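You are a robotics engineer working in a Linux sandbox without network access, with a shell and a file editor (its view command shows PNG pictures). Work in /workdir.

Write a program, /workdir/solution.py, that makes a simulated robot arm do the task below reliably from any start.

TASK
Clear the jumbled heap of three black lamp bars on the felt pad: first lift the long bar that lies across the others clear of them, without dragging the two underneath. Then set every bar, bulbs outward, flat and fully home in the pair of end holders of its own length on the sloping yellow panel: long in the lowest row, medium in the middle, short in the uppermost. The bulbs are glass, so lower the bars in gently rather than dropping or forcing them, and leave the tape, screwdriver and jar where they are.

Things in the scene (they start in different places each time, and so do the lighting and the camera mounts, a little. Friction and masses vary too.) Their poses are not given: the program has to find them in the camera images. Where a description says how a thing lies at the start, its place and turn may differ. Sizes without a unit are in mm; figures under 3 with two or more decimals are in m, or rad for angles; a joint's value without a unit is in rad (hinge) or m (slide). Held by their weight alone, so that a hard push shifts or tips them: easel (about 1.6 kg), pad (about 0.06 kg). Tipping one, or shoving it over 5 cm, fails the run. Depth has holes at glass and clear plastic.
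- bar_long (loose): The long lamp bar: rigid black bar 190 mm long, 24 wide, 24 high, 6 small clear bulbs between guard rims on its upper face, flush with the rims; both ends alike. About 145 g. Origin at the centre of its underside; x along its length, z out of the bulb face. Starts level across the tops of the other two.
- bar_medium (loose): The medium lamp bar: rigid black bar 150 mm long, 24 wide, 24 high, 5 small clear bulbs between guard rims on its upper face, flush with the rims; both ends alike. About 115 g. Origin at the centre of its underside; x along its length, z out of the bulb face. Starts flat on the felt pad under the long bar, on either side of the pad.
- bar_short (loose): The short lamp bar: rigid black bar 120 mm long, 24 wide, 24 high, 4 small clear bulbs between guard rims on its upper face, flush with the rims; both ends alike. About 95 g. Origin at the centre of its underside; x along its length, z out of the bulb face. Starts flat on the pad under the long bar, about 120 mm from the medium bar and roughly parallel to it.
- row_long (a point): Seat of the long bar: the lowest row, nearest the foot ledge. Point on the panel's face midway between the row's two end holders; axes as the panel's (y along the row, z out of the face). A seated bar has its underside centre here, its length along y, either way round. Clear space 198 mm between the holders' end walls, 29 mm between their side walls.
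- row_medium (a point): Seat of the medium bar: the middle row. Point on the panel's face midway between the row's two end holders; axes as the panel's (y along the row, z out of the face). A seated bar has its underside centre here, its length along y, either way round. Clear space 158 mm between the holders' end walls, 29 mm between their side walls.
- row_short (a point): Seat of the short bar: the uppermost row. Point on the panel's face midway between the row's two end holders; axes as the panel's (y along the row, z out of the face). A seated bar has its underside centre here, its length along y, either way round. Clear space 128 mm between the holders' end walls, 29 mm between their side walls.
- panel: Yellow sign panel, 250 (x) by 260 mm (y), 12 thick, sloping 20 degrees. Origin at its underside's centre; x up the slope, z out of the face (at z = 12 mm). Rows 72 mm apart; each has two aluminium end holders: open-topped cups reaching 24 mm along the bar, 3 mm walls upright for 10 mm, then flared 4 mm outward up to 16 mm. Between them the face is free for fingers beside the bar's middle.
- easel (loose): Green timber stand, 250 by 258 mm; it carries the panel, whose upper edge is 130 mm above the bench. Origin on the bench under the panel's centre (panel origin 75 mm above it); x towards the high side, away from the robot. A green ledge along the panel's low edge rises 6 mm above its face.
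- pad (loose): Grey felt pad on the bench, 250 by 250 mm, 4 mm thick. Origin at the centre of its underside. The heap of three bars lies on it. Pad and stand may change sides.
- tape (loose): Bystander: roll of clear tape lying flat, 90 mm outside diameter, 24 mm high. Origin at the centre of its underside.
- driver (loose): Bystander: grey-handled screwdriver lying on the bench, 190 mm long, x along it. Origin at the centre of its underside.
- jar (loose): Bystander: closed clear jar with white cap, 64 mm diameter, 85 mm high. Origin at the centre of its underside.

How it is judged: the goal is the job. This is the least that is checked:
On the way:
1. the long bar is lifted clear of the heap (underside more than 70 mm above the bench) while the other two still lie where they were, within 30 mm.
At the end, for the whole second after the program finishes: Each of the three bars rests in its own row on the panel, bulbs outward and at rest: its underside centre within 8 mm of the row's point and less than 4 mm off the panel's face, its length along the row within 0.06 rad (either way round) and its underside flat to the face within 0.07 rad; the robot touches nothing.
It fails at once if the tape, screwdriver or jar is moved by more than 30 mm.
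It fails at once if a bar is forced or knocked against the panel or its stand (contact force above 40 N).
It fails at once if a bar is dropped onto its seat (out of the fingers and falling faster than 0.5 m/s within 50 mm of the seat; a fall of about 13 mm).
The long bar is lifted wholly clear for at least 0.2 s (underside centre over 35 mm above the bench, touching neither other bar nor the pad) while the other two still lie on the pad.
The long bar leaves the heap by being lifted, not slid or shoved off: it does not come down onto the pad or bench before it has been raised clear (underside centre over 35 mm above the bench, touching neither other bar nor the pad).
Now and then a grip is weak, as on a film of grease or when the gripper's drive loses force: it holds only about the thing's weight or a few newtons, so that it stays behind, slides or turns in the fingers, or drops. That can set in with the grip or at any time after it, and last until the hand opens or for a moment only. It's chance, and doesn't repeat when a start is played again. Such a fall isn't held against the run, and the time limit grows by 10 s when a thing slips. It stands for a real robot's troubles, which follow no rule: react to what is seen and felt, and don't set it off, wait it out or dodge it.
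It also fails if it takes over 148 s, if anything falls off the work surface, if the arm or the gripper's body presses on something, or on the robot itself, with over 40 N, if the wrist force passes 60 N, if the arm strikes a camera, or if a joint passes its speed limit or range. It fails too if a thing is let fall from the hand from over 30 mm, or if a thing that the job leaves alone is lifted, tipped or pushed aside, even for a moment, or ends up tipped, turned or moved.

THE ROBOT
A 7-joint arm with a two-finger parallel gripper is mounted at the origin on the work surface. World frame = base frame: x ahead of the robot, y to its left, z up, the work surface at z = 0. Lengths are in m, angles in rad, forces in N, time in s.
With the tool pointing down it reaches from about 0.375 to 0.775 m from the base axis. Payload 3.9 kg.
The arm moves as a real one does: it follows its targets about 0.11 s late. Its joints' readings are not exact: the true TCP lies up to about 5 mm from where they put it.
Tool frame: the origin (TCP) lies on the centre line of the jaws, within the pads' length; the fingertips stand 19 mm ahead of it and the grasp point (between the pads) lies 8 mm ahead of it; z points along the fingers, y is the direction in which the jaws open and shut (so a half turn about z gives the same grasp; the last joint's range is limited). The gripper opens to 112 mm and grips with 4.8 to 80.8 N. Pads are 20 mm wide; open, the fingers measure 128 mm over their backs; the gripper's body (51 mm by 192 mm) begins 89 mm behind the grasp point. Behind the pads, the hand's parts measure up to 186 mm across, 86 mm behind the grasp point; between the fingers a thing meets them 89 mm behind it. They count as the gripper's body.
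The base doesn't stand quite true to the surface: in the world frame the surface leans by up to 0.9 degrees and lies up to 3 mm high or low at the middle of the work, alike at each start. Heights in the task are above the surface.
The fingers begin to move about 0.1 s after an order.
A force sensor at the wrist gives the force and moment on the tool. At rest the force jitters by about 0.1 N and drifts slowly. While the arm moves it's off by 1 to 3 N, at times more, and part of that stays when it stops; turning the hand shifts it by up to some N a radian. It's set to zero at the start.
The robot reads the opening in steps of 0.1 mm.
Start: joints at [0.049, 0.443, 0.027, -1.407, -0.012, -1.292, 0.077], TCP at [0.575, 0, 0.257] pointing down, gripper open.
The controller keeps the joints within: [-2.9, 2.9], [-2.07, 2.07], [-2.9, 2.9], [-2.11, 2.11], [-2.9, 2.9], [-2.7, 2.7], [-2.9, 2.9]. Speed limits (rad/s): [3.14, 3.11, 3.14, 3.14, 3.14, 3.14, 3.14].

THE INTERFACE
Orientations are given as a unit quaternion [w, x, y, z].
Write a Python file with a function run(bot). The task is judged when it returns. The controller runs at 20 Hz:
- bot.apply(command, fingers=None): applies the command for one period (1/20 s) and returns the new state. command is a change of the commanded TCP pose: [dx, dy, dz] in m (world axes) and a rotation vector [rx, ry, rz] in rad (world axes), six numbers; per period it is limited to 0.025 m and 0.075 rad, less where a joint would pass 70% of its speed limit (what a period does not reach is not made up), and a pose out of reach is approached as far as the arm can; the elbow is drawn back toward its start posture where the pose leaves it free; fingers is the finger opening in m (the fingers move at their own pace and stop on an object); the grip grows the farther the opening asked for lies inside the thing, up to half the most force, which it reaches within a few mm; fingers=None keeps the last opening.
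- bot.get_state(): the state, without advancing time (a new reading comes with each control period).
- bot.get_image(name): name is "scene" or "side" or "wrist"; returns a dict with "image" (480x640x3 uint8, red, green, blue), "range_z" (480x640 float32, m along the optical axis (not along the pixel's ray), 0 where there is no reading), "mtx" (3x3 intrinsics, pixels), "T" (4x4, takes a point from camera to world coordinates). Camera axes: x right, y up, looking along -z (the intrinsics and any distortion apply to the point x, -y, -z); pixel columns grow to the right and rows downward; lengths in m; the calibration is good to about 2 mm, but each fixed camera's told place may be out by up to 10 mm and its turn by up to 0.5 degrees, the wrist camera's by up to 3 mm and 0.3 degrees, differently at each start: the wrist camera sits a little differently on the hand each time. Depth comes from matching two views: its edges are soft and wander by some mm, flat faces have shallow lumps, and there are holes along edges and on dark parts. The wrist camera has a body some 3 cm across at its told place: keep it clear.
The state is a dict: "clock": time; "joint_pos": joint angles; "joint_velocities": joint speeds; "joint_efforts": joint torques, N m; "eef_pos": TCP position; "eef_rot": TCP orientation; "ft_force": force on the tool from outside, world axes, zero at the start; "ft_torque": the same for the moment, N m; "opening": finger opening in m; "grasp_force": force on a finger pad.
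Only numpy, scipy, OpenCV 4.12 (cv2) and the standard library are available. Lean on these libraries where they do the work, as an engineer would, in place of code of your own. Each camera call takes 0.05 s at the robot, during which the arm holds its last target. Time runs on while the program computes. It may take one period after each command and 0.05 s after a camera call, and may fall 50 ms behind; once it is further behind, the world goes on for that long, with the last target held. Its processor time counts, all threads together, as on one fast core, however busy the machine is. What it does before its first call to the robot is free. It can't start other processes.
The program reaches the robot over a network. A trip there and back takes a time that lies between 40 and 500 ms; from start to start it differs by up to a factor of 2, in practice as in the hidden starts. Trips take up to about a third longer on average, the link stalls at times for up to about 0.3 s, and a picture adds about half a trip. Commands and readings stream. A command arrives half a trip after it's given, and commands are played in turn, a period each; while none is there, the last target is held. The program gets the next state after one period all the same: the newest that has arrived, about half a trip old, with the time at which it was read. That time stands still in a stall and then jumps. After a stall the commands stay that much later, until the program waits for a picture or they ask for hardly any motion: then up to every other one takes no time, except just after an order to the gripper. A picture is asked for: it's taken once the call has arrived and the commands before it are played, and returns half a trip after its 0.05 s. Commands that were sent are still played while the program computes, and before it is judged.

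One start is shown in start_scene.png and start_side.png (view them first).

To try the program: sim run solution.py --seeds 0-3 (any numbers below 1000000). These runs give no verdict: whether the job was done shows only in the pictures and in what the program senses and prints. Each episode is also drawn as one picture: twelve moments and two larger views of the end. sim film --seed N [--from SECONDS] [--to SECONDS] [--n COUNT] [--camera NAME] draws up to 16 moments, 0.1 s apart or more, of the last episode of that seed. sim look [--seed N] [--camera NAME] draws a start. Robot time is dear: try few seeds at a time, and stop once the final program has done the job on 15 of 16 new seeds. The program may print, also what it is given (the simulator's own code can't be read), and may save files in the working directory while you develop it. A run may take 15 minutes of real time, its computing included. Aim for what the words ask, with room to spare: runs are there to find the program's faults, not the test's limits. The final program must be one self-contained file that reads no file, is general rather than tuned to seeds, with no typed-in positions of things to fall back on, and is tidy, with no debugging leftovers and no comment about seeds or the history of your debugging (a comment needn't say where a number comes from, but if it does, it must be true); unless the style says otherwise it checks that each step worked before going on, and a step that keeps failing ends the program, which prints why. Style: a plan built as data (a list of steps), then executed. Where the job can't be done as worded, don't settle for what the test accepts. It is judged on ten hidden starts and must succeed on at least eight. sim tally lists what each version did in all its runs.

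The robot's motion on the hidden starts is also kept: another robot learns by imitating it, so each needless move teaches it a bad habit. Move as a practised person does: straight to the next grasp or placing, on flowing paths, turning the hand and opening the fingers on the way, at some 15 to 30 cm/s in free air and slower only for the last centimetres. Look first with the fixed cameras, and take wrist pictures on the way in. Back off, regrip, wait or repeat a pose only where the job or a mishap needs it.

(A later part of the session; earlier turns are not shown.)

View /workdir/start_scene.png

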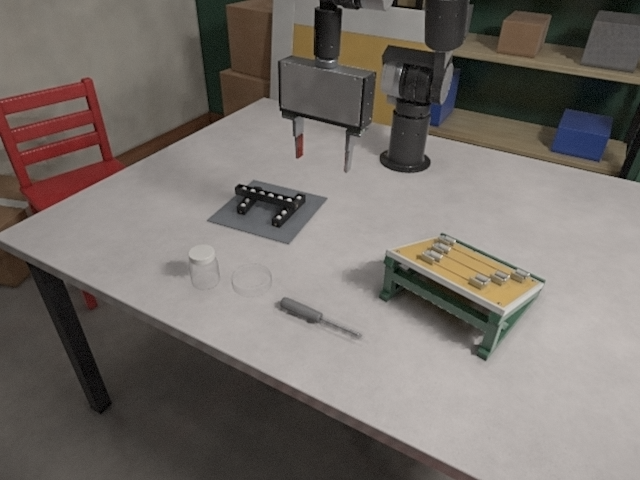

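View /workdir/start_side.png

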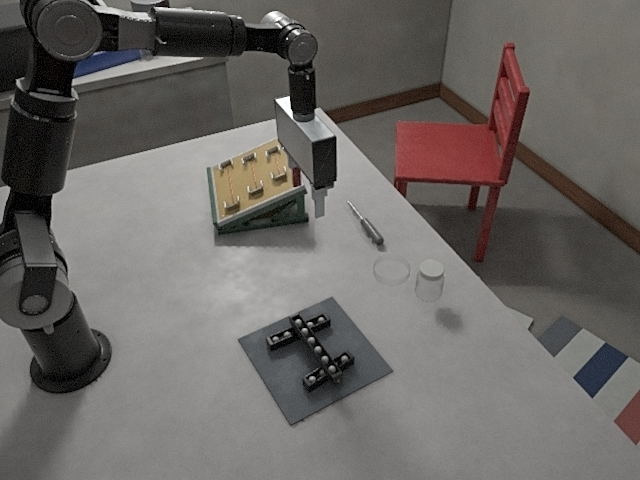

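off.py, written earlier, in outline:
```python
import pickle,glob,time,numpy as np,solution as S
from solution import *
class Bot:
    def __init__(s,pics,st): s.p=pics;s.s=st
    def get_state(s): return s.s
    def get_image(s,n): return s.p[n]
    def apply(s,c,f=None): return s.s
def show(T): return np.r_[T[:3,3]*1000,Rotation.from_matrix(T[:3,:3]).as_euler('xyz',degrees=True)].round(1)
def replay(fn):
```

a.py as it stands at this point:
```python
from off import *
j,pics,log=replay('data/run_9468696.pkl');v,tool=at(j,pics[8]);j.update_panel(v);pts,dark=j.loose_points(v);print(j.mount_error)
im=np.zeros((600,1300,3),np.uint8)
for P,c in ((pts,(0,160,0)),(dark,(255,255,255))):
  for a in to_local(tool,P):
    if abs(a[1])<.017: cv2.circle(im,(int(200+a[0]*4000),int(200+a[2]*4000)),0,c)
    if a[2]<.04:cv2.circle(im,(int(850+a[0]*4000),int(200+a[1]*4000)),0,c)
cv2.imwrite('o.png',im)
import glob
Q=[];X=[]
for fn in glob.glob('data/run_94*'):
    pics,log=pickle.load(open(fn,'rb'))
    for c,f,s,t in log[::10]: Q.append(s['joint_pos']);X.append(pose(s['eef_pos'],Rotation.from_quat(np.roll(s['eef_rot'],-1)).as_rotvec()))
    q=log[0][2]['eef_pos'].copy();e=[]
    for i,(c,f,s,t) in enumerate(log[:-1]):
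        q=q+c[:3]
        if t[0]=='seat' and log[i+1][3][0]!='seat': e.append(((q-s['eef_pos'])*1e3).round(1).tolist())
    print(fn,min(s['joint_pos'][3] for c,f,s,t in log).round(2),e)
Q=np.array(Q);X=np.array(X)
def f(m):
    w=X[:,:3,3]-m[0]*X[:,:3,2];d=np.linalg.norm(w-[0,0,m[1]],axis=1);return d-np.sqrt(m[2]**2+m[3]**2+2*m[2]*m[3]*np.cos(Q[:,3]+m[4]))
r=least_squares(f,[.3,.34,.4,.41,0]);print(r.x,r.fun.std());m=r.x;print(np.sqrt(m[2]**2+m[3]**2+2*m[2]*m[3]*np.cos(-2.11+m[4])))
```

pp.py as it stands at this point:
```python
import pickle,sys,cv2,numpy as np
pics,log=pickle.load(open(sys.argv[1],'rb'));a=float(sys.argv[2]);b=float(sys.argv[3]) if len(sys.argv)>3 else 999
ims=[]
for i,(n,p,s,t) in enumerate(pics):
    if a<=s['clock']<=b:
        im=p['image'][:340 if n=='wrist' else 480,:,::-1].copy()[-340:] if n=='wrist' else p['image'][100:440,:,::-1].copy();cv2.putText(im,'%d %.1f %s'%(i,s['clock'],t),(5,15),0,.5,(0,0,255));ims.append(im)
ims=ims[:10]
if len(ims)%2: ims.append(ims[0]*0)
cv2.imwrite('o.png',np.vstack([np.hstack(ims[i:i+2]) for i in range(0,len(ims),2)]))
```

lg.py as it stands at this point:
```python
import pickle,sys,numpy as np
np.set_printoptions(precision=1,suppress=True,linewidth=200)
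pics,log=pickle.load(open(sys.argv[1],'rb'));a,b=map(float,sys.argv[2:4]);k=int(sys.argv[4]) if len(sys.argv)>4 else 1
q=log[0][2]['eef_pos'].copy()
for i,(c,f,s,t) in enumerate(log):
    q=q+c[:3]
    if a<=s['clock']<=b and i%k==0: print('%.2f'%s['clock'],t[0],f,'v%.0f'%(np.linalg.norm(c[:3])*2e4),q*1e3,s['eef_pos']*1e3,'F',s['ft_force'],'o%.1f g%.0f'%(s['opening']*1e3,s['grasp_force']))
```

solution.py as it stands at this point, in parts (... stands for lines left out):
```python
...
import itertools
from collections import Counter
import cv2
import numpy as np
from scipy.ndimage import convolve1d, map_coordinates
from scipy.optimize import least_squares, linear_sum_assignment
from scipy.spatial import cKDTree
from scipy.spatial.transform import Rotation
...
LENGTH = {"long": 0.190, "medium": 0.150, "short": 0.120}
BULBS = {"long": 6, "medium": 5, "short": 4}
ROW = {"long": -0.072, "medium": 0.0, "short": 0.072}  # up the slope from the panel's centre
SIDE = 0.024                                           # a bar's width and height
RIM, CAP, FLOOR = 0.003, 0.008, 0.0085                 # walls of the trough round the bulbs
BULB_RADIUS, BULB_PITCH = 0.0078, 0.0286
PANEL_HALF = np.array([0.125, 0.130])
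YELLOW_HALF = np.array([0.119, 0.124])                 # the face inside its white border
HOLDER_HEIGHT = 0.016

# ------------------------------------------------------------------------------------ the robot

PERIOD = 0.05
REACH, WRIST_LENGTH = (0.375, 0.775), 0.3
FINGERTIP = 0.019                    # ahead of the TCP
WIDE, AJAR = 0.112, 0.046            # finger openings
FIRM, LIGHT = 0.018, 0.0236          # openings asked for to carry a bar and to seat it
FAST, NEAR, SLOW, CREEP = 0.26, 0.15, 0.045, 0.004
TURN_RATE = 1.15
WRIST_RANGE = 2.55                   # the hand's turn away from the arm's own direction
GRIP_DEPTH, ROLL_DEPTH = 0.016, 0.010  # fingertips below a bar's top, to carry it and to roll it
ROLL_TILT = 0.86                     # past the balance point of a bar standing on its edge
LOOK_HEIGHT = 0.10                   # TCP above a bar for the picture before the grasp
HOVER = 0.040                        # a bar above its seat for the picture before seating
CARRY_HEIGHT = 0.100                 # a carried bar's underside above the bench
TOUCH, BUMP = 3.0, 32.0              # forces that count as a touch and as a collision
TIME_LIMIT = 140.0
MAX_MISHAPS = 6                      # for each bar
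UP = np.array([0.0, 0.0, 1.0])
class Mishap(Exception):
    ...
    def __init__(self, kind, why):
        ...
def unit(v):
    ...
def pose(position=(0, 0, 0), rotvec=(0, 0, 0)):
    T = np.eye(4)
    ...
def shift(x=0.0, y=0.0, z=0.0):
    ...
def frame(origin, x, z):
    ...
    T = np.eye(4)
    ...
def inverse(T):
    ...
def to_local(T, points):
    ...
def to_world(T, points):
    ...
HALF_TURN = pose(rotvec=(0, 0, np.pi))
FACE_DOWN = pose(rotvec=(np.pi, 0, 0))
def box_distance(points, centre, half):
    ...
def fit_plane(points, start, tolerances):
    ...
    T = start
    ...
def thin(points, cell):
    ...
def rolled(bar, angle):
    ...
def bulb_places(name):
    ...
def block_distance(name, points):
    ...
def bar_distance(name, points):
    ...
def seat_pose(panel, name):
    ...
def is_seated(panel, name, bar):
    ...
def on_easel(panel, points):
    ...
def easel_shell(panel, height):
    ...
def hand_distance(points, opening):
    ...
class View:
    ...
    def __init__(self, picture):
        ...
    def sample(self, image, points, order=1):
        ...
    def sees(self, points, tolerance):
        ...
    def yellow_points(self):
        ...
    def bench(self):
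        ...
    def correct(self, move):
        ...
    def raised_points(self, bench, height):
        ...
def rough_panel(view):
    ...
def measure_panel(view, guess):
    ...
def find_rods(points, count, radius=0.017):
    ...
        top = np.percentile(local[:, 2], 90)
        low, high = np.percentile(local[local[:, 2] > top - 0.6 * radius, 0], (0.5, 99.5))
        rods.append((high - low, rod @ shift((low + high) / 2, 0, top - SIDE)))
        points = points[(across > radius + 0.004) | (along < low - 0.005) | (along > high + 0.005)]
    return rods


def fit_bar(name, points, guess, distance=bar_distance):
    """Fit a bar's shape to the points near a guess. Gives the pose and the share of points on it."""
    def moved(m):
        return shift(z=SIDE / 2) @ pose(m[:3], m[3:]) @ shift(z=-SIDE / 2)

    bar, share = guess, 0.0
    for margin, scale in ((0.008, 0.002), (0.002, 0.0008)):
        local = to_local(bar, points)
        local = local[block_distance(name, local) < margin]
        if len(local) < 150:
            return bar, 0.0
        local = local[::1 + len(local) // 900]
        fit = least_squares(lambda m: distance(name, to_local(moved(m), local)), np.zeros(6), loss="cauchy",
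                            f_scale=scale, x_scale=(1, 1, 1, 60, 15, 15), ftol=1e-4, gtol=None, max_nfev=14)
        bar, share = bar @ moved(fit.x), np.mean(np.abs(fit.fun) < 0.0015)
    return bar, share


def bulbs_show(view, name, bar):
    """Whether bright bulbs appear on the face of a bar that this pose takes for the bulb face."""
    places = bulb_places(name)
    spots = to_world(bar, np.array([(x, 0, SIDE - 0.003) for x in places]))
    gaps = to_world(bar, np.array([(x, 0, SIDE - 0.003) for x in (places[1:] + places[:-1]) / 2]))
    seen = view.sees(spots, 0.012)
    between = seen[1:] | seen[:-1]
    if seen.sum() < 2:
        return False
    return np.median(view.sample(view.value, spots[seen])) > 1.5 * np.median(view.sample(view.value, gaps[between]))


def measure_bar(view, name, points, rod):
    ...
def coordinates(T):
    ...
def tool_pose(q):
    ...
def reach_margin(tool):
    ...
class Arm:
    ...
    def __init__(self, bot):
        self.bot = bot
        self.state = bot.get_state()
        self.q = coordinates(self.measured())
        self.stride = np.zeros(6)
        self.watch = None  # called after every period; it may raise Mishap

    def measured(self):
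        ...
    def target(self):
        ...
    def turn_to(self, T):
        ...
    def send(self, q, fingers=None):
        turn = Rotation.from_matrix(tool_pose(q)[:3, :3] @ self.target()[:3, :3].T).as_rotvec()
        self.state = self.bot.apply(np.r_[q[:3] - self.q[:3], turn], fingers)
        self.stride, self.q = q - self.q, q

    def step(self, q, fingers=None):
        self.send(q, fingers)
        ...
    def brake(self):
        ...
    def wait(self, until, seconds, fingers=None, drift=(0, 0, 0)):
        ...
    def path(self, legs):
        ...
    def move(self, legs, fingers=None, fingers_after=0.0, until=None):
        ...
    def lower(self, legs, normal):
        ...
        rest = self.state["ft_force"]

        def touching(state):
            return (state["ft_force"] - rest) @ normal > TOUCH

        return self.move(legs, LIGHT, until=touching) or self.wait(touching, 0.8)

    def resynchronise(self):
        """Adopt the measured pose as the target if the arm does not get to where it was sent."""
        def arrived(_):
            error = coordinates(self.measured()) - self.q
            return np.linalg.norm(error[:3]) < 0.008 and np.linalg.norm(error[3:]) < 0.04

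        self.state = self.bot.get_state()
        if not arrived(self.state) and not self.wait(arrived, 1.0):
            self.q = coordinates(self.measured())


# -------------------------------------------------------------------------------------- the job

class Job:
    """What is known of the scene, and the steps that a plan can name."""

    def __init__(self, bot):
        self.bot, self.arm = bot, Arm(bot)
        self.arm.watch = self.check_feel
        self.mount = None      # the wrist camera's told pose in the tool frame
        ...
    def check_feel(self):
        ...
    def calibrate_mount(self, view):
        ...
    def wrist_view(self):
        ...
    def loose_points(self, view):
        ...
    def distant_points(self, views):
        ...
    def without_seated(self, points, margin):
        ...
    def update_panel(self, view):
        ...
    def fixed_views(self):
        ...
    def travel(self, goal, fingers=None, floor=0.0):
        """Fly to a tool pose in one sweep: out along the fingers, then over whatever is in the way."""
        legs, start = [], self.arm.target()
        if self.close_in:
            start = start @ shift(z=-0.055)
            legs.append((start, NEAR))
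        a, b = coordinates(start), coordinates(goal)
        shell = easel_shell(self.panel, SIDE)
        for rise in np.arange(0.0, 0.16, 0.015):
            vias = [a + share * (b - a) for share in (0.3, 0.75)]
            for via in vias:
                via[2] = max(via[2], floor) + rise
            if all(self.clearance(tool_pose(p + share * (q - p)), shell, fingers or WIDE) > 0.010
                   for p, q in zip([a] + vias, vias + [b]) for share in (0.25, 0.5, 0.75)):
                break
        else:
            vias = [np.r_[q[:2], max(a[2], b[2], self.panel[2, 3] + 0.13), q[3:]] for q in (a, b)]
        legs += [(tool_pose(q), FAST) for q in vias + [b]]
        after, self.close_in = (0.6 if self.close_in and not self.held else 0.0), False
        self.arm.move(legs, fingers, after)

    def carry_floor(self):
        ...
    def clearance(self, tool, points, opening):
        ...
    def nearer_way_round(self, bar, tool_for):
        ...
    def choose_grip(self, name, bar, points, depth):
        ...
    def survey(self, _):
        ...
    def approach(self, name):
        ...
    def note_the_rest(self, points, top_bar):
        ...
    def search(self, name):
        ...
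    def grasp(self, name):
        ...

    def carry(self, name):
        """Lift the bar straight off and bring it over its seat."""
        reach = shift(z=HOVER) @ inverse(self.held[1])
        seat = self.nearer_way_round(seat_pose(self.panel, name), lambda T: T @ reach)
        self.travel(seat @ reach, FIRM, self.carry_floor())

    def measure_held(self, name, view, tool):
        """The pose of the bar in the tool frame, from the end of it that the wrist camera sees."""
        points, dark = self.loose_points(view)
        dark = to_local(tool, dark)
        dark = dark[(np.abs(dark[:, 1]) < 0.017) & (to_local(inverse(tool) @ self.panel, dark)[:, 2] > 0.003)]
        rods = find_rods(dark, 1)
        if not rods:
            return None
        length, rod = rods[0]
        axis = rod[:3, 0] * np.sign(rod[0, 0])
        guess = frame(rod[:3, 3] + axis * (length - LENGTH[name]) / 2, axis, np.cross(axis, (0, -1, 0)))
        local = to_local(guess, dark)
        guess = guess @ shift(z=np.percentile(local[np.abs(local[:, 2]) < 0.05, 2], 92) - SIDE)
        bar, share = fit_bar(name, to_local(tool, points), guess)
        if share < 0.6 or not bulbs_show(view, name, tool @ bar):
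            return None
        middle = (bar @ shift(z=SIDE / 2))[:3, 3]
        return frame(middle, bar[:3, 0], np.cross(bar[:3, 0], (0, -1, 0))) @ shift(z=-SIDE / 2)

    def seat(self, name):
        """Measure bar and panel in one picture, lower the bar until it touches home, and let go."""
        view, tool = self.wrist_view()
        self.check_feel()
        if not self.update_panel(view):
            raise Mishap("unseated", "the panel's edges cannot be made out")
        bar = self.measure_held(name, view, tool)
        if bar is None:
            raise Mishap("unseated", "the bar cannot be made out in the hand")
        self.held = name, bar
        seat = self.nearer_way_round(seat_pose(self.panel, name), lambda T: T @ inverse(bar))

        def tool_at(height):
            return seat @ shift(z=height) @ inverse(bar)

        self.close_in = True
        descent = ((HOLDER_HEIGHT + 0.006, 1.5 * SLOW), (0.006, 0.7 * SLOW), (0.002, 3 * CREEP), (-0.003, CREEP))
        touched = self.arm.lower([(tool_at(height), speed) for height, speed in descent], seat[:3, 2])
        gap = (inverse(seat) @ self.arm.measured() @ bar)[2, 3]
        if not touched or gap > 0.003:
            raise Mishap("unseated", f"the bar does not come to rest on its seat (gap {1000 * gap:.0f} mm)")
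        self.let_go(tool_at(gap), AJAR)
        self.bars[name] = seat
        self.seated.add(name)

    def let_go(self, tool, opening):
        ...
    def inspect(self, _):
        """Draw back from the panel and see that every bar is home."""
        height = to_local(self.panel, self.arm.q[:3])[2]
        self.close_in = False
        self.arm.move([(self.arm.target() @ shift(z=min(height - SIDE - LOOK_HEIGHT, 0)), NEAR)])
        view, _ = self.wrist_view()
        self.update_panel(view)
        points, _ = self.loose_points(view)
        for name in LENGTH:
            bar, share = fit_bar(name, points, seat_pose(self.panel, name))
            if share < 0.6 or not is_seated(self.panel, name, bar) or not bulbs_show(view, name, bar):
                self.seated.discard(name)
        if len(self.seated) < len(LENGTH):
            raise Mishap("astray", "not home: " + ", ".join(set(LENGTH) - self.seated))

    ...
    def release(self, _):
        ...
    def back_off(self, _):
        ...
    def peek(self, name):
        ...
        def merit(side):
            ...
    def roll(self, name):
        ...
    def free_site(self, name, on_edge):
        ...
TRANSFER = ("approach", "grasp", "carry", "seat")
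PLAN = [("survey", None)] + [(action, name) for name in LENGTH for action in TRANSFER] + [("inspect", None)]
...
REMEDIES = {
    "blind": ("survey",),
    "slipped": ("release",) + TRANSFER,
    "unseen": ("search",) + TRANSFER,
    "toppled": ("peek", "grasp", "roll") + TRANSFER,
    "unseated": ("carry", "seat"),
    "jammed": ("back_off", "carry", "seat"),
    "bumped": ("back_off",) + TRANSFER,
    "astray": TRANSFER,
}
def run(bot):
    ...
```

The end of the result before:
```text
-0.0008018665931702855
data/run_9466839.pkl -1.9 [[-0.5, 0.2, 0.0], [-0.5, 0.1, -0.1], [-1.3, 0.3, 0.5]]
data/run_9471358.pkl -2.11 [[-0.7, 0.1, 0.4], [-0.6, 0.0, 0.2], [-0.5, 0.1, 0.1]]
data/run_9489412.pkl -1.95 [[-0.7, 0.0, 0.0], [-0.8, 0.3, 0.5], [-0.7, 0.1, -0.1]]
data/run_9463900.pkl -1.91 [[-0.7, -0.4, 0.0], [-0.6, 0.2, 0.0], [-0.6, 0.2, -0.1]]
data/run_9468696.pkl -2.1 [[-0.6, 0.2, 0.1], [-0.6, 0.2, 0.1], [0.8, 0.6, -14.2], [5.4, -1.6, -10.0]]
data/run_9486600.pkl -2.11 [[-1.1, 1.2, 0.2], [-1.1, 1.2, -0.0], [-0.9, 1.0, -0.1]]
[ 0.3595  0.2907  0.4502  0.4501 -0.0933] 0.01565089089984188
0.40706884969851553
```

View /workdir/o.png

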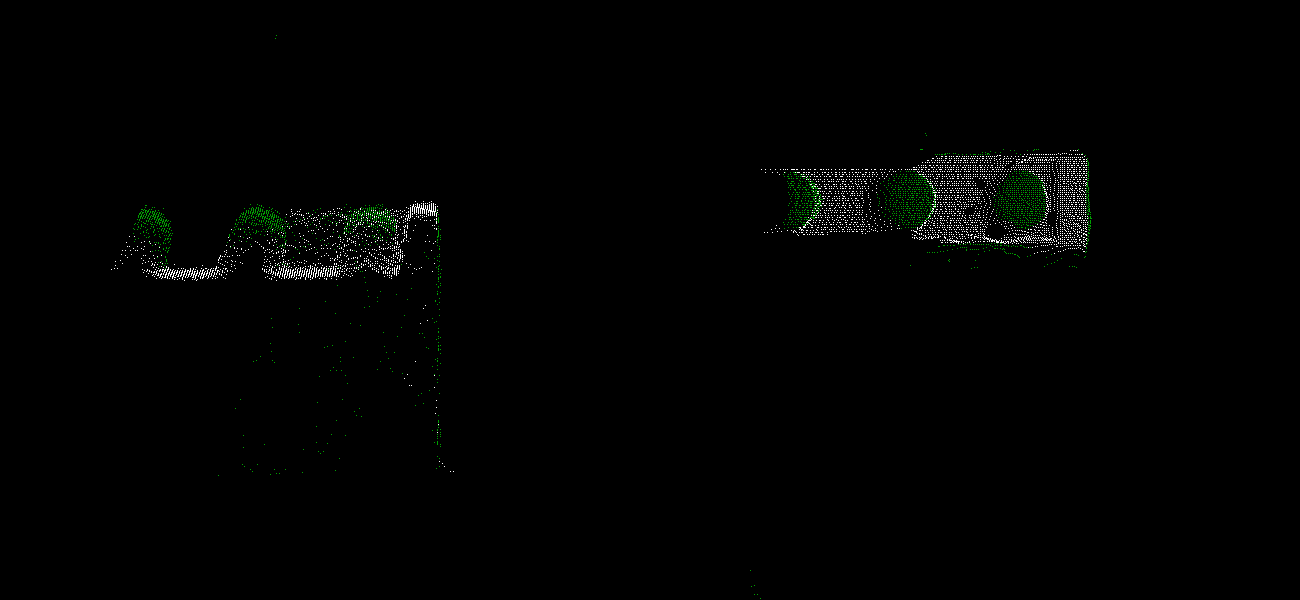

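```bash
cd /workdir; cat > ed.py <<'E'
s=open('solution.py').read()
def rep(a,b):
    global s
    assert s.count(a)==1,(s.count(a),a);s=s.replace(a,b)
def between(a,b,new):
    global s
    i=s.index(a);j=s.index(b,i);s=s[:i]+new+s[j:]
def save(): open('solution.py','w').write(s)
E
python3 - <<'E'
from ed import *
between("def fit_bar(","def bulbs_show",'''def fit_bar(name, points, guess, distance=bar_distance, free=(0, 1, 2, 3, 4, 5)):
    """Fit a bar's shape to the points near a guess. Gives the pose and the share of points on it.

    free picks what may change, out of the three shifts and the three turns in the bar's frame.
    """
    freedoms = np.diag([1.0, 1, 1, 60, 15, 15])[list(free)]

    def moved(m):
        return shift(z=SIDE / 2) @ pose(*np.split(m @ freedoms, 2)) @ shift(z=-SIDE / 2)

    bar, share = guess, 0.0
    for margin, scale in ((0.008, 0.002), (0.002, 0.0008)):
        local = to_local(bar, points)
        local = local[block_distance(name, local) < margin]
        if len(local) < 150:
            return bar, 0.0
        local = local[::1 + len(local) // 900]
        fit = least_squares(lambda m: distance(name, to_local(moved(m), local)), np.zeros(len(free)),
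                            loss="cauchy", f_scale=scale, ftol=1e-4, gtol=None, max_nfev=14)
        bar, share = bar @ moved(fit.x), np.mean(np.abs(fit.fun) < 0.0015)
    return bar, share


def measure_held(name, points):
    """The pose of a gripped bar from points in the tool frame; the camera sees its +x end.

    The jaws keep the bar square to themselves, so it can only have slid and pitched between them.
    """
    slab = points[np.abs(points[:, 1]) < SIDE / 2 - 0.002]
    slab = slab[::1 + len(slab) // 600]
    if len(slab) < 150:
        return None

    def fitting(bar):
        return np.mean(np.abs(bar_distance(name, to_local(bar, slab))) < 0.002)

    guesses = []
    for pitch in np.arange(-0.7, 0.71, 0.035):
        bar = FACE_DOWN @ pose(rotvec=(0, pitch, 0))
        end, _, top = np.percentile(to_local(bar, slab), 98, axis=0)
        guesses.append(bar @ shift(end + 0.001 - LENGTH[name] / 2, 0, top - SIDE))
    bar, _ = fit_bar(name, points, max(guesses, key=fitting), free=(0, 1, 2, 4))
    return bar if fitting(bar) > 0.8 else None


''')
between("    def measure_held(self","    def seat(self","")
rep('''        bar = self.measure_held(name, view, tool)
        if bar is None:''','''        points, _ = self.loose_points(view)
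        points = self.without_seated(points[to_local(self.panel, points)[:, 2] > 0.005], 0.005)
        local = to_local(tool, points)
        bar = measure_held(name, local[np.linalg.norm(local, axis=1) < LENGTH[name] / 2 + 0.06])
        if bar is None or not bulbs_show(view, name, tool @ bar):''')
rep('''        self.stride, self.q = q - self.q, q
''','''        self.stride, self.q = q - self.q, q
        self.strained |= bool((np.abs(self.state["joint_velocities"]) > STRAIN_SPEED).any()
                              or (np.abs(self.state["joint_pos"]) > JOINT_RANGE - 0.02).any())
''')
rep('''        self.watch = None  # called after every period; it may raise Mishap
''','''        self.strained = False  # a joint has met a limit, so a part of some command may be lost
        self.watch = None      # called after every period; it may raise Mishap
''')
between("    def resynchronise","# -------------------------------------------------------------------------------------- the job",'''    def resynchronise(self):
        """Adopt the measured pose as the target if the arm does not get to where it was sent."""
        tolerance = 0.0015 if self.strained else 0.008

        def arrived(_):
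            error = coordinates(self.measured()) - self.q
            return np.linalg.norm(error[:3]) < tolerance and np.linalg.norm(error[3:]) < 6 * tolerance

        self.state = self.bot.get_state()
        if not arrived(self.state) and not self.wait(arrived, 0.6):
            self.q = coordinates(self.measured())
        self.strained = False


''')
rep("REACH, WRIST_LENGTH = (0.375, 0.775), 0.3\n",'''JOINT_RANGE = np.array([2.9, 2.07, 2.9, 2.11, 2.9, 2.7, 2.9])
STRAIN_SPEED = 2.0                   # joint speed near which the controller cuts commands short
REACH = 0.375, 0.775                 # from the base axis
WRIST_LENGTH = 0.3                   # roughly, from the wrist's bend to the TCP
''')
rep('''                via[2] = max(via[2], floor) + rise
''','''                via[2] = max(via[2], floor) + rise
                if np.linalg.norm(via[:2]) < np.mean(REACH):
                    via[:2] += unit(via[:2]) * np.clip(-reach_margin(tool_pose(via)), 0, 0.05)
''')
rep('''        legs += [(tool_pose(q), FAST) for q in vias + [b]]
''','''        for p, q in zip([a] + vias, vias + [b]):
            cramped = min(reach_margin(tool_pose(p)), reach_margin(tool_pose(q))) < -0.02
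            legs.append((tool_pose(q), NEAR if cramped else FAST))
''')
save()
E
python3 - <<'E'
s=open('/workdir/tail.py').read()
i=s.index('_mh=Job');j=s.index('_is=')
s=s[:i]+'''_mh=measure_held
def measure_held(*a):
    r=_mh(*a); print('        held',r is not None and _show(r)); return r
'''+s[j:]
open('/workdir/tail.py','w').write(s)
E
cat > a.py <<'E'
from off import *
for fn in sorted(glob.glob('data/run_*')):
  j,pics,log=replay(fn);out=[]
  for pic in pics[3:]:
    if pic[3][0]!='seat':continue
    name=pic[3][1];v,tool=at(j,pic);ok=j.update_panel(v);points,_=j.loose_points(v);points=points[to_local(j.panel,points)[:,2]>.005];local=to_local(tool,points);local=local[np.linalg.norm(local,axis=1)<LENGTH[name]/2+.06]
    t=time.process_time();b=measure_held(name,local);t=time.process_time()-t
    sl=local[abs(local[:,1])<.01]
    print(fn[-11:],name,ok,round(t,3),b is not None and (show(b),np.mean(abs(bar_distance(name,to_local(b,sl)))<.002).round(2),bulbs_show(v,name,tool@b)))
E
OMP_NUM_THREADS=1 python3 a.py
```

```text
9292269.pkl long True 0.026 (array([ -0.5,   0.1,  25.1, 180. ,   0.3,   0. ]), np.float64(0.98), np.True_)
9292269.pkl medium True 0.025 (array([  0.7,   0.2,  25.8, 180. ,   0.3,   0. ]), np.float64(0.99), np.True_)
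9292269.pkl short True 0.028 (array([  0.4,  -0.1,  24.5, 180. ,   0.4,   0. ]), np.float64(0.98), np.True_)
9293932.pkl long True 0.026 (array([  0. ,  -0.3,  26.4, 180. ,  -0. ,   0. ]), np.float64(0.98), np.True_)
9293932.pkl medium True 0.025 (array([  1.5,  -0.1,  22.5, 180. ,   0.3,   0. ]), np.float64(0.98), np.True_)
9293932.pkl short True 0.024 (array([ -1.1,  -0.1,  26.6, 180. ,  -0.1,   0. ]), np.float64(0.98), np.True_)
9463900.pkl long True 0.023 (array([  1. ,   0.2,  27.4, 180. ,  -0.5,   0. ]), np.float64(0.98), np.True_)
9463900.pkl medium True 0.025 (array([  1. ,   0.4,  25.9, 180. ,   0.4,   0. ]), np.float64(0.99), np.True_)
9463900.pkl short True 0.024 (array([  0. ,   0.2,  26.5, 180. ,   0.3,   0. ]), np.float64(0.98), np.True_)
9466839.pkl long True 0.026 (array([ -0.3,   0.3,  27.5, 180. ,   0.5,   0. ]), np.float64(0.98), np.True_)
9466839.pkl medium True 0.026 (array([  0.7,   0.1,  25.5, 180. ,   0.1,   0. ]), np.float64(0.99), np.True_)
9466839.pkl short True 0.024 (array([  0.6,  -0.1,  26.8, 180. ,   0.1,   0. ]), np.float64(0.98), np.True_)
9468696.pkl long True 0.028 (array([ -1. ,   0.6,  26.8, 180. ,   0.1,   0. ]), np.float64(0.99), np.True_)
9468696.pkl medium True 0.025 (array([  0.1,   0.5,  27.9, 180. ,   0.2,   0. ]), np.float64(0.99), np.True_)
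9468696.pkl short True 0.025 (array([ -0.3,   0.4,  26.8, 180. ,   0.3,   0. ]), np.float64(0.98), np.True_)
9468696.pkl short True 0.026 (array([ -2.4,  -0.6,  25.4, 180. ,  -9.7,   0. ]), np.float64(0.99), np.True_)
9468696.pkl short True 0.03 (array([ -2.2,   0.4,  13.1, 180. , -28.8,   0. ]), np.float64(0.98), np.True_)
9471358.pkl long True 0.022 (array([ -0.7,   0.1,  26.2, 180. ,  -0.2,   0. ]), np.float64(0.99), np.True_)
9471358.pkl medium True 0.022 (array([ -0.3,  -0.1,  27.7, 180. ,   0.1,   0. ]), np.float64(0.99), np.True_)
9471358.pkl short True 0.024 (array([  1.4,  -0. ,  25.5, 180. ,   0.4,   0. ]), np.float64(0.98), np.True_)
9486600.pkl long True 0.026 (array([  0.4,   0.1,  27.1, 180. ,  -0.1,   0. ]), np.float64(0.98), np.True_)
9486600.pkl medium True 0.024 (array([ -1.2,   0.5,  28. , 180. ,   0.1,   0. ]), np.float64(0.99), np.True_)
9486600.pkl short True 0.024 (array([ -0.2,   0.4,  26.2, 180. ,   0.3,   0. ]), np.float64(0.98), np.True_)
9489412.pkl long True 0.026 (array([  2. ,   0.2,  27.2, 180. ,  -0. ,   0. ]), np.float64(0.99), np.True_)
9489412.pkl medium True 0.025 (array([ -1. ,   0.3,  27.5, 180. ,  -0.7,   0. ]), np.float64(0.98), np.True_)
9489412.pkl short True 0.023 (array([  0.7,   0.3,  25.5, 180. ,   0.6,   0. ]), np.float64(0.98), np.True_)
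```

```bash
cd /workdir; cat > inject.py <<'E'

_apply=_Log.apply
def _inj(s,c,f=None):
    s.n=getattr(s,'n',{});s.n[s.tag]=s.n.get(s.tag,0)+1
    for tag,k in DROPS:
        if s.tag==tag and k<=s.n[s.tag]<k+7: f=0.030
        if s.tag==tag and s.n[s.tag]==k+7: f=0.018
    return _apply(s,c,f)
_Log.apply=_inj
E
(cat solution.py tail.py inject.py; echo "DROPS=[(('carry','long'),24),(('carry','medium'),44),(('carry','short'),30)]") > devd.py; sim run devd.py --seeds 5-6
```

```text
seed 5: ran (37.16 s, 0.12 s of it while the program computed)
  peaks (forces smoothed over 0.04 s; joint_speed as a share of its limit): {'wrist_N': 13.65, 'joint_speed': 0.44}
  printed:
        7.1 grasp long F 9.4 
        9.4 carry long F 17.3 grip min 0
    9.6 s, carry long: the bar fell on the way
       11.9 search long F 0.6 
    14.6 s, approach long: the bar is not where it was expected
       16.9 search long F 0.5 
    18.4 s, approach long: the bar is not where it was expected
       20.7 search long F 0.6 
    22.2 s, approach long: the bar is not where it was expected
       24.5 search long F 0.5 
    26.6 s, approach long: the bar is not where it was expected
       29.0 search long F 0.4 
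    31.6 s, approach long: the bar is not where it was expected
       33.9 search long F 0.3 
    35.4 s, approach long: the bar is not where it was expected
    Giving up: this keeps failing.
    data/run_9602863.pkl
seed 6: ran (75.18 s, 0.68 s of it while the program computed)
  peaks (forces smoothed over 0.04 s; joint_speed as a share of its limit): {'wrist_N': 18.18, 'joint_speed': 0.7}
  printed:
        6.8 grasp long F 1.7 
        9.0 carry long F 3.4 grip min 0
    9.2 s, carry long: the bar fell on the way
       11.6 search long F 0.7 
       16.3 grasp long F 2.8 
       19.0 carry long F 3.1 grip min 40
            held [-0.8, 0.1, 29.7, 180.0, 1.3, 0.0]
       22.9 seat long F 12.7 grip med 24
       28.7 grasp medium F 1.5 
       30.8 carry medium F 3.1 grip min 40
            held [-0.2, 0.5, 27.3, 180.0, 0.1, 0.0]
       34.4 seat medium F 18.9 grip med 13
       39.8 grasp short F 10.4 
       42.2 carry short F 7.5 grip min 0
       42.9 seat short F 0.4 grip med 0
    43.1 s, seat short: the bar slipped out of the fingers
    45.3 s, approach short: the bar is not where it was expected
       47.6 search short F 0.4 
    49.4 s, approach short: the bar does not lie bulbs up
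       55.2 grasp short F 2.3 
       66.0 grasp short F 1.3 
       68.1 carry short F 2.6 grip min 40
            held [0.6, 0.3, 26.8, 180.0, 0.4, 0.0]
       71.7 seat short F 18.1 grip med 13
            seat offset long [-0.0, 1.3, -0.1, -2.5, 0.0, -0.2]
            seat offset medium [0.9, -1.5, -0.3, -2.1, -0.3, 0.2]
            seat offset short [0.1, 0.9, -0.2, 3.3, -0.2, 0.3]
       73.5 inspect None F 18.4 
    All three bars are seated.
    data/run_9624600.pkl
seed 5 drawn, picture: /workdir/pics/film_17_5.png
seed 6 drawn, picture: /workdir/pics/film_17_6.png
2 run
```

```bash
cd /workdir; python3 pp.py data/run_9602863.pkl 9 19; sim film --seed 6 --from 47 --to 64 --n 16 --camera scene
```

View /workdir/o.png

```text
picture: /workdir/pics/part_0_6.png
```

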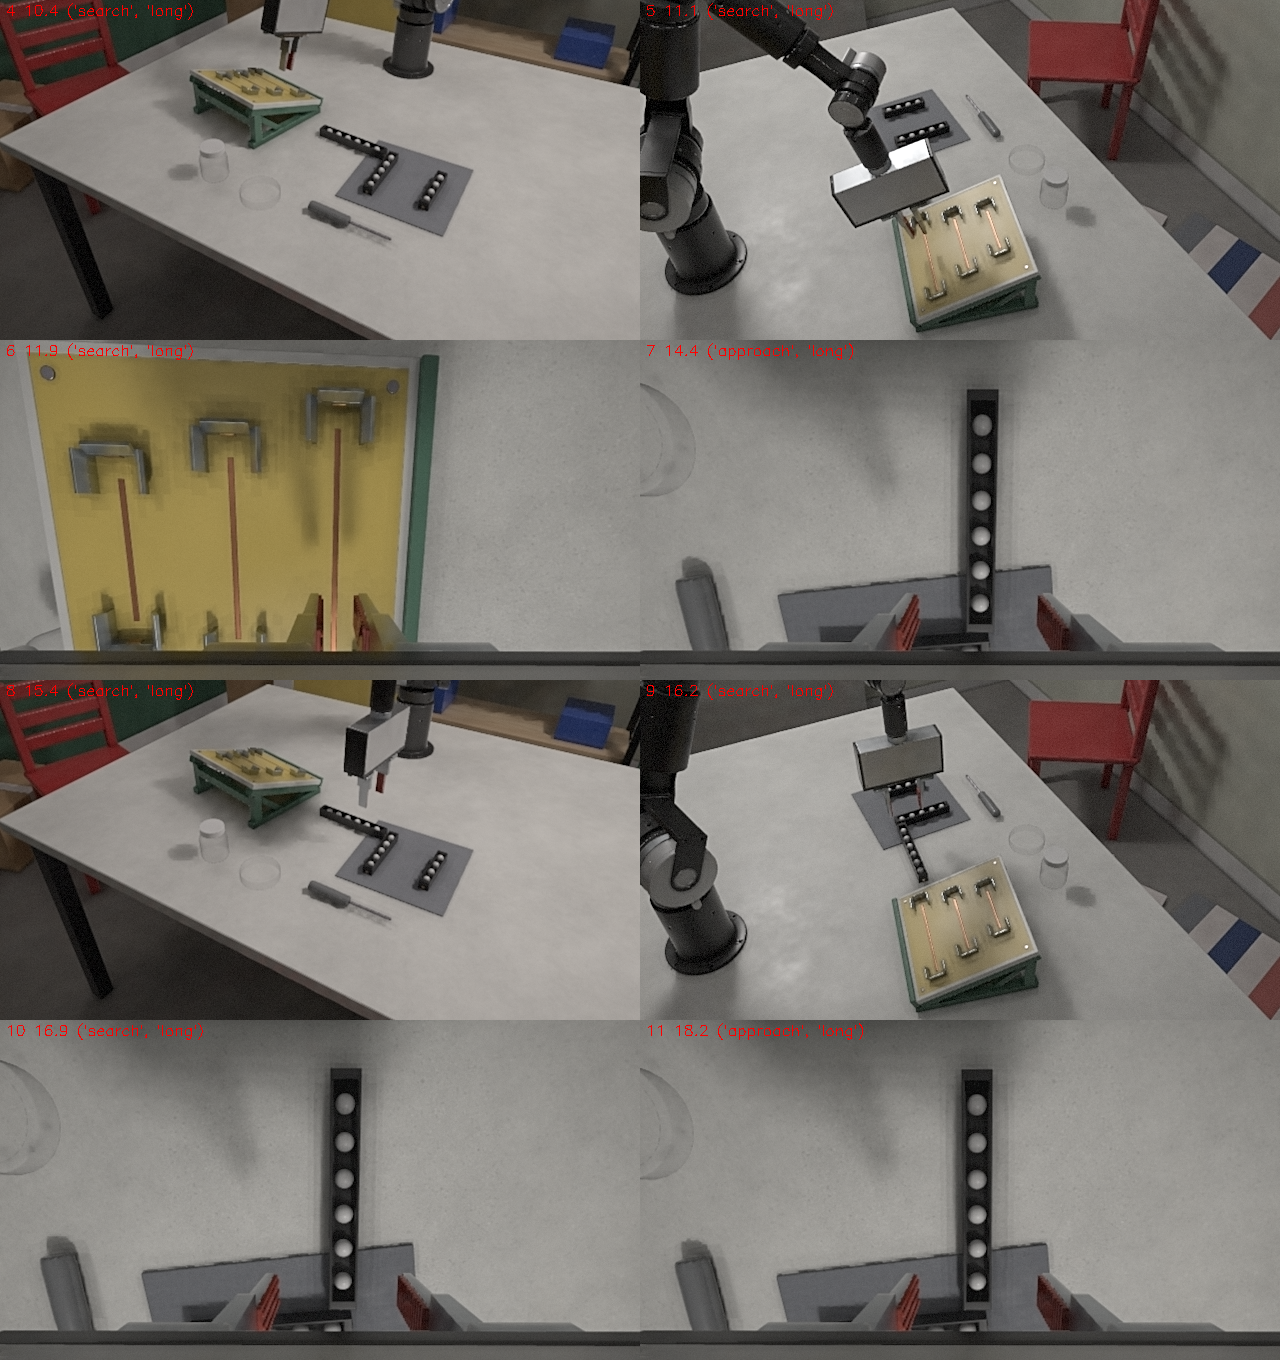

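View /workdir/pics/part_0_6.png

```bash
cd /workdir; python3 lg.py data/run_9624600.pkl 57.5 61.5 3; python3 lg.py data/run_9624600.pkl 19.5 23 3;  python3 pp.py data/run_9624600.pkl 42 65
```

View /workdir/o.png

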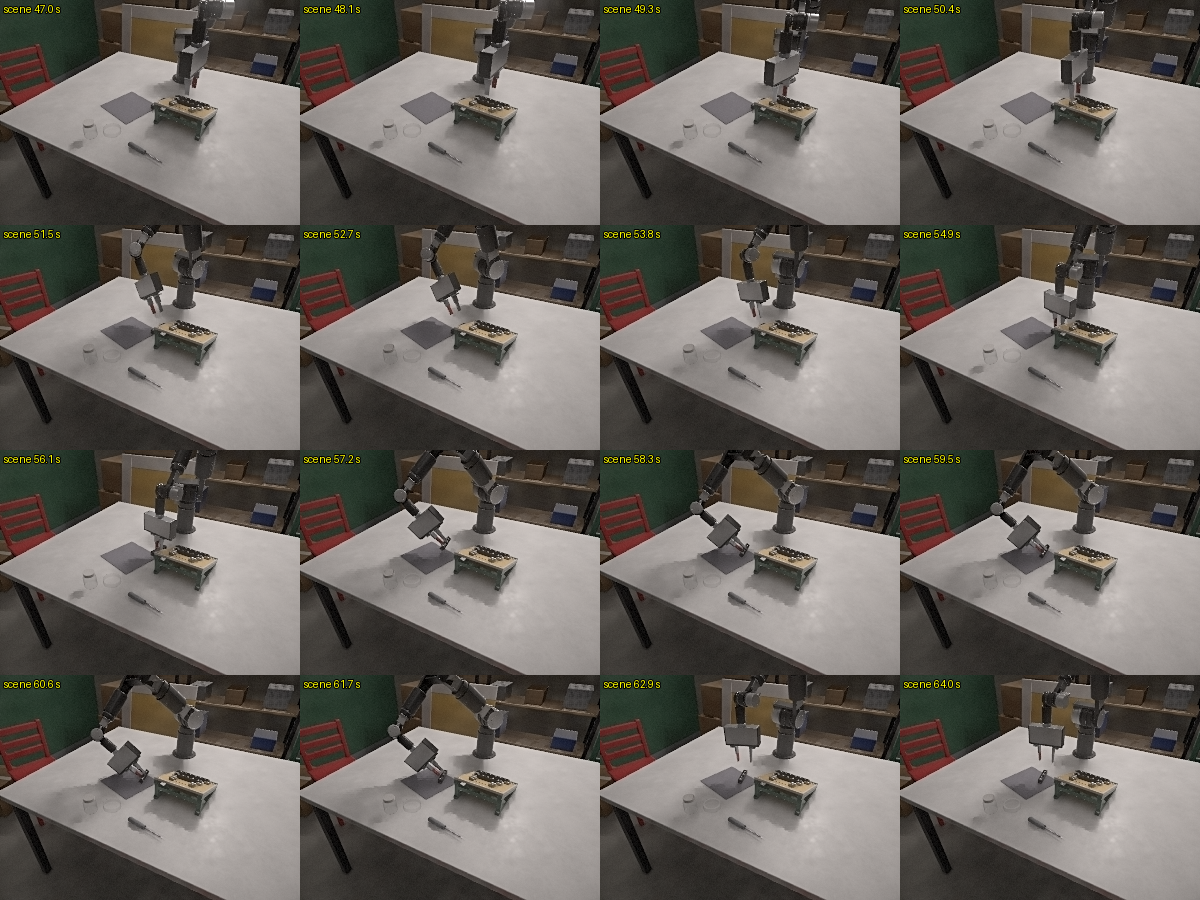

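```text
57.51 roll 0.0236 v38 [ 431.4 -110.    41. ] [ 437.1 -105.    62.7] F [-0.1  0.  -0.6] o23.5 g40
57.66 roll 0.0236 v19 [ 431.3 -109.9   37.2] [ 437.5 -104.8   62.7] F [-0.2  0.1 -0.3] o23.9 g12
57.81 roll 0.0236 v12 [ 431.3 -109.9   35.2] [ 437.6 -105.2   59. ] F [-0.   0.3 -0.8] o23.9 g12
57.95 roll 0.0236 v9 [ 431.2 -109.9   33.7] [ 437.7 -105.5   52. ] F [ 0.1  0.3 -1. ] o23.9 g12
58.10 roll 0.0236 v5 [ 431.2 -109.9   32.7] [ 436.7 -104.9   45.1] F [ 0.1  0.3 -0.5] o23.9 g12
58.25 roll 0.0236 v4 [ 431.2 -109.8   32.1] [ 436.3 -104.7   41.2] F [-0.1  0.3 -0.6] o23.9 g12
58.41 roll 0.0236 v4 [ 431.2 -109.8   31.5] [ 436.3 -104.6   39.2] F [-0.1  0.4 -0.5] o23.9 g12
58.56 roll 0.0236 v4 [ 431.2 -109.8   30.9] [ 436.3 -104.6   37.7] F [-0.1  0.3 -0.5] o23.9 g12
58.70 roll 0.0236 v4 [ 431.2 -109.8   30.3] [ 436.2 -104.5   36.8] F [-0.1 -0.  -0.4] o23.9 g12
58.85 roll 0.0236 v4 [ 431.2 -109.8   29.7] [ 436.2 -104.5   36.2] F [-0.3 -0.1 -0.8] o23.9 g12
59.01 roll 0.0236 v4 [ 431.2 -109.8   29.1] [ 436.2 -104.5   35.5] F [-0.3  0.3 -0.6] o23.9 g12
59.15 roll 0.0236 v4 [ 431.1 -109.8   28.5] [ 436.2 -104.5   34.9] F [ 0.   0.3 -0.6] o23.9 g12
59.31 roll 0.0236 v4 [ 431.1 -109.8   27.9] [ 436.2 -104.5   34.3] F [ 0.   0.2 -0.6] o23.9 g12
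59.45 roll 0.0236 v4 [ 431.1 -109.8   27.3] [ 436.1 -104.5   33.7] F [-0.2  0.2 -0.6] o23.9 g12
59.60 roll 0.0236 v4 [ 431.1 -109.8   26.7] [ 436.1 -104.5   33.1] F [-0.2  0.5 -0.6] o23.9 g12
59.76 roll 0.0236 v4 [ 431.1 -109.8   26.1] [ 436.1 -104.4   32.6] F [-0.2 -0.1  0.5] o23.9 g12
59.91 roll 0.0236 v4 [ 431.1 -109.8   25.5] [ 436.1 -104.4   32.4] F [ 0.1 -1.1  4. ] o23.9 g12
60.05 roll None v0 [ 431.3 -109.8   28.9] [ 436.  -104.4   32.2] F [ 0.3 -2.2  7.7] o23.9 g12
60.21 roll None v0 [ 431.3 -109.8   28.9] [ 436.  -104.4   32.1] F [ 0.4 -2.8 10.8] o23.9 g12
60.35 roll None v10 [ 431.5 -110.3   29.4] [ 435.9 -104.3   32. ] F [ 0.6 -3.2 13.2] o23.9 g12
60.51 roll None v35 [ 432.4 -113.2   32. ] [ 436.  -104.1   31.8] F [ 0.9 -0.6 -0.9] o24.3 g0
60.65 roll None v45 [ 433.9 -118.    36.2] [ 435.8 -104.    31.3] F [0.1 0.2 0.4] o29.7 g0
60.81 roll None v34 [ 435.2 -122.3   40. ] [ 435.7 -103.9   31.3] F [-0.1  0.1  0.3] o30.0 g0
60.95 roll None v9 [ 435.8 -124.2   41.7] [ 435.6 -104.3   31.4] F [0.1 0.4 0.1] o30.0 g0
61.11 approach None v3 [ 435.9 -124.4   42. ] [ 435.4 -106.8   34.1] F [0.2 0.5 0.2] o30.0 g0
61.26 approach None v60 [ 437.1 -128.3   45.4] [ 438.2 -112.6   39.8] F [-0.5  0.3  0.2] o30.0 g0
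61.41 approach None v137 [ 440.9 -140.8   56.6] [ 440.  -117.1   44. ] F [-0.1  0.   0.5] o30.0 g0
20.04 seat None v0 [365.6 190.9 127.3] [366.2 191.1 129.1] F [-0.5  0.2 -1.4] o23.9 g40
20.18 seat None v0 [365.6 190.9 127.3] [366.3 191.  128.9] F [-0.6  0.2 -1.5] o23.9 g40
20.34 seat None v0 [365.6 190.9 127.3] [366.3 191.  128.9] F [-0.6  0.2 -1.6] o23.9 g40
20.49 seat None v0 [365.6 190.9 127.3] [366.3 191.  128.9] F [-0.5  0.2 -1.5] o23.9 g40
20.64 seat 0.0236 v15 [366.  190.6 126.3] [366.3 191.  128.8] F [-0.6  0.1 -1.6] o23.9 g40
20.79 seat 0.0236 v52 [368.3 189.4 120.9] [366.3 191.  128.8] F [-0.5  0.1 -1.6] o23.9 g40
20.93 seat 0.0236 v53 [371.4 187.9 113.2] [366.3 191.  128.8] F [-0.5  0.  -1.6] o23.9 g40
21.08 seat 0.0236 v35 [373.5 187.3 107.6] [366.3 191.  128.9] F [-0.6  0.1 -1.7] o23.9 g40
21.24 seat 0.0236 v32 [375.1 187.2 103.1] [367.4 190.7 128.5] F [-0.8  0.7 -1.5] o24.2 g24
21.39 seat 0.0236 v28 [376.6 187.1  98.9] [369.8 189.5 122.9] F [-0.1  0.6 -1.4] o24.2 g24
21.54 seat 0.0236 v17 [377.6 187.   96. ] [372.3 188.1 114.3] F [-0.5 -0.1 -1.9] o24.2 g24
21.68 seat 0.0236 v11 [378.2 186.9  94.3] [374.4 187.2 109. ] F [-0.3  0.2 -1.9] o24.2 g24
21.84 seat 0.0236 v7 [378.6 186.9  93.1] [376.1 187.2 104.3] F [-0.4  0.2 -1.3] o24.2 g24
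21.99 seat 0.0236 v4 [378.9 186.9  92.4] [377.4 187.1 100.2] F [-0.5  0.5 -1.9] o24.2 g24
22.14 seat 0.0236 v4 [379.1 186.9  91.8] [378.4 187.1  97.4] F [-0.6 -0.2 -1.7] o24.2 g24
22.28 seat 0.0236 v4 [379.3 186.9  91.3] [379.  187.   95.8] F [-0.6 -0.  -1.8] o24.2 g24
22.43 seat 0.0236 v4 [379.5 186.9  90.7] [379.3 187.1  94.6] F [-0.6 -0.1 -1.8] o24.2 g24
22.58 seat 0.0236 v4 [379.7 186.8  90.1] [379.6 187.1  94. ] F [-1.7  0.1 -0.1] o24.2 g24
22.73 seat None v0 [378.9 186.9  92.3] [379.5 187.1  93.6] F [-6.9  0.5  9.9] o24.1 g23
22.88 seat None v0 [378.9 186.9  92.3] [379.3 187.1  93. ] F [-7.2  0.8  7.9] o24.1 g19
```

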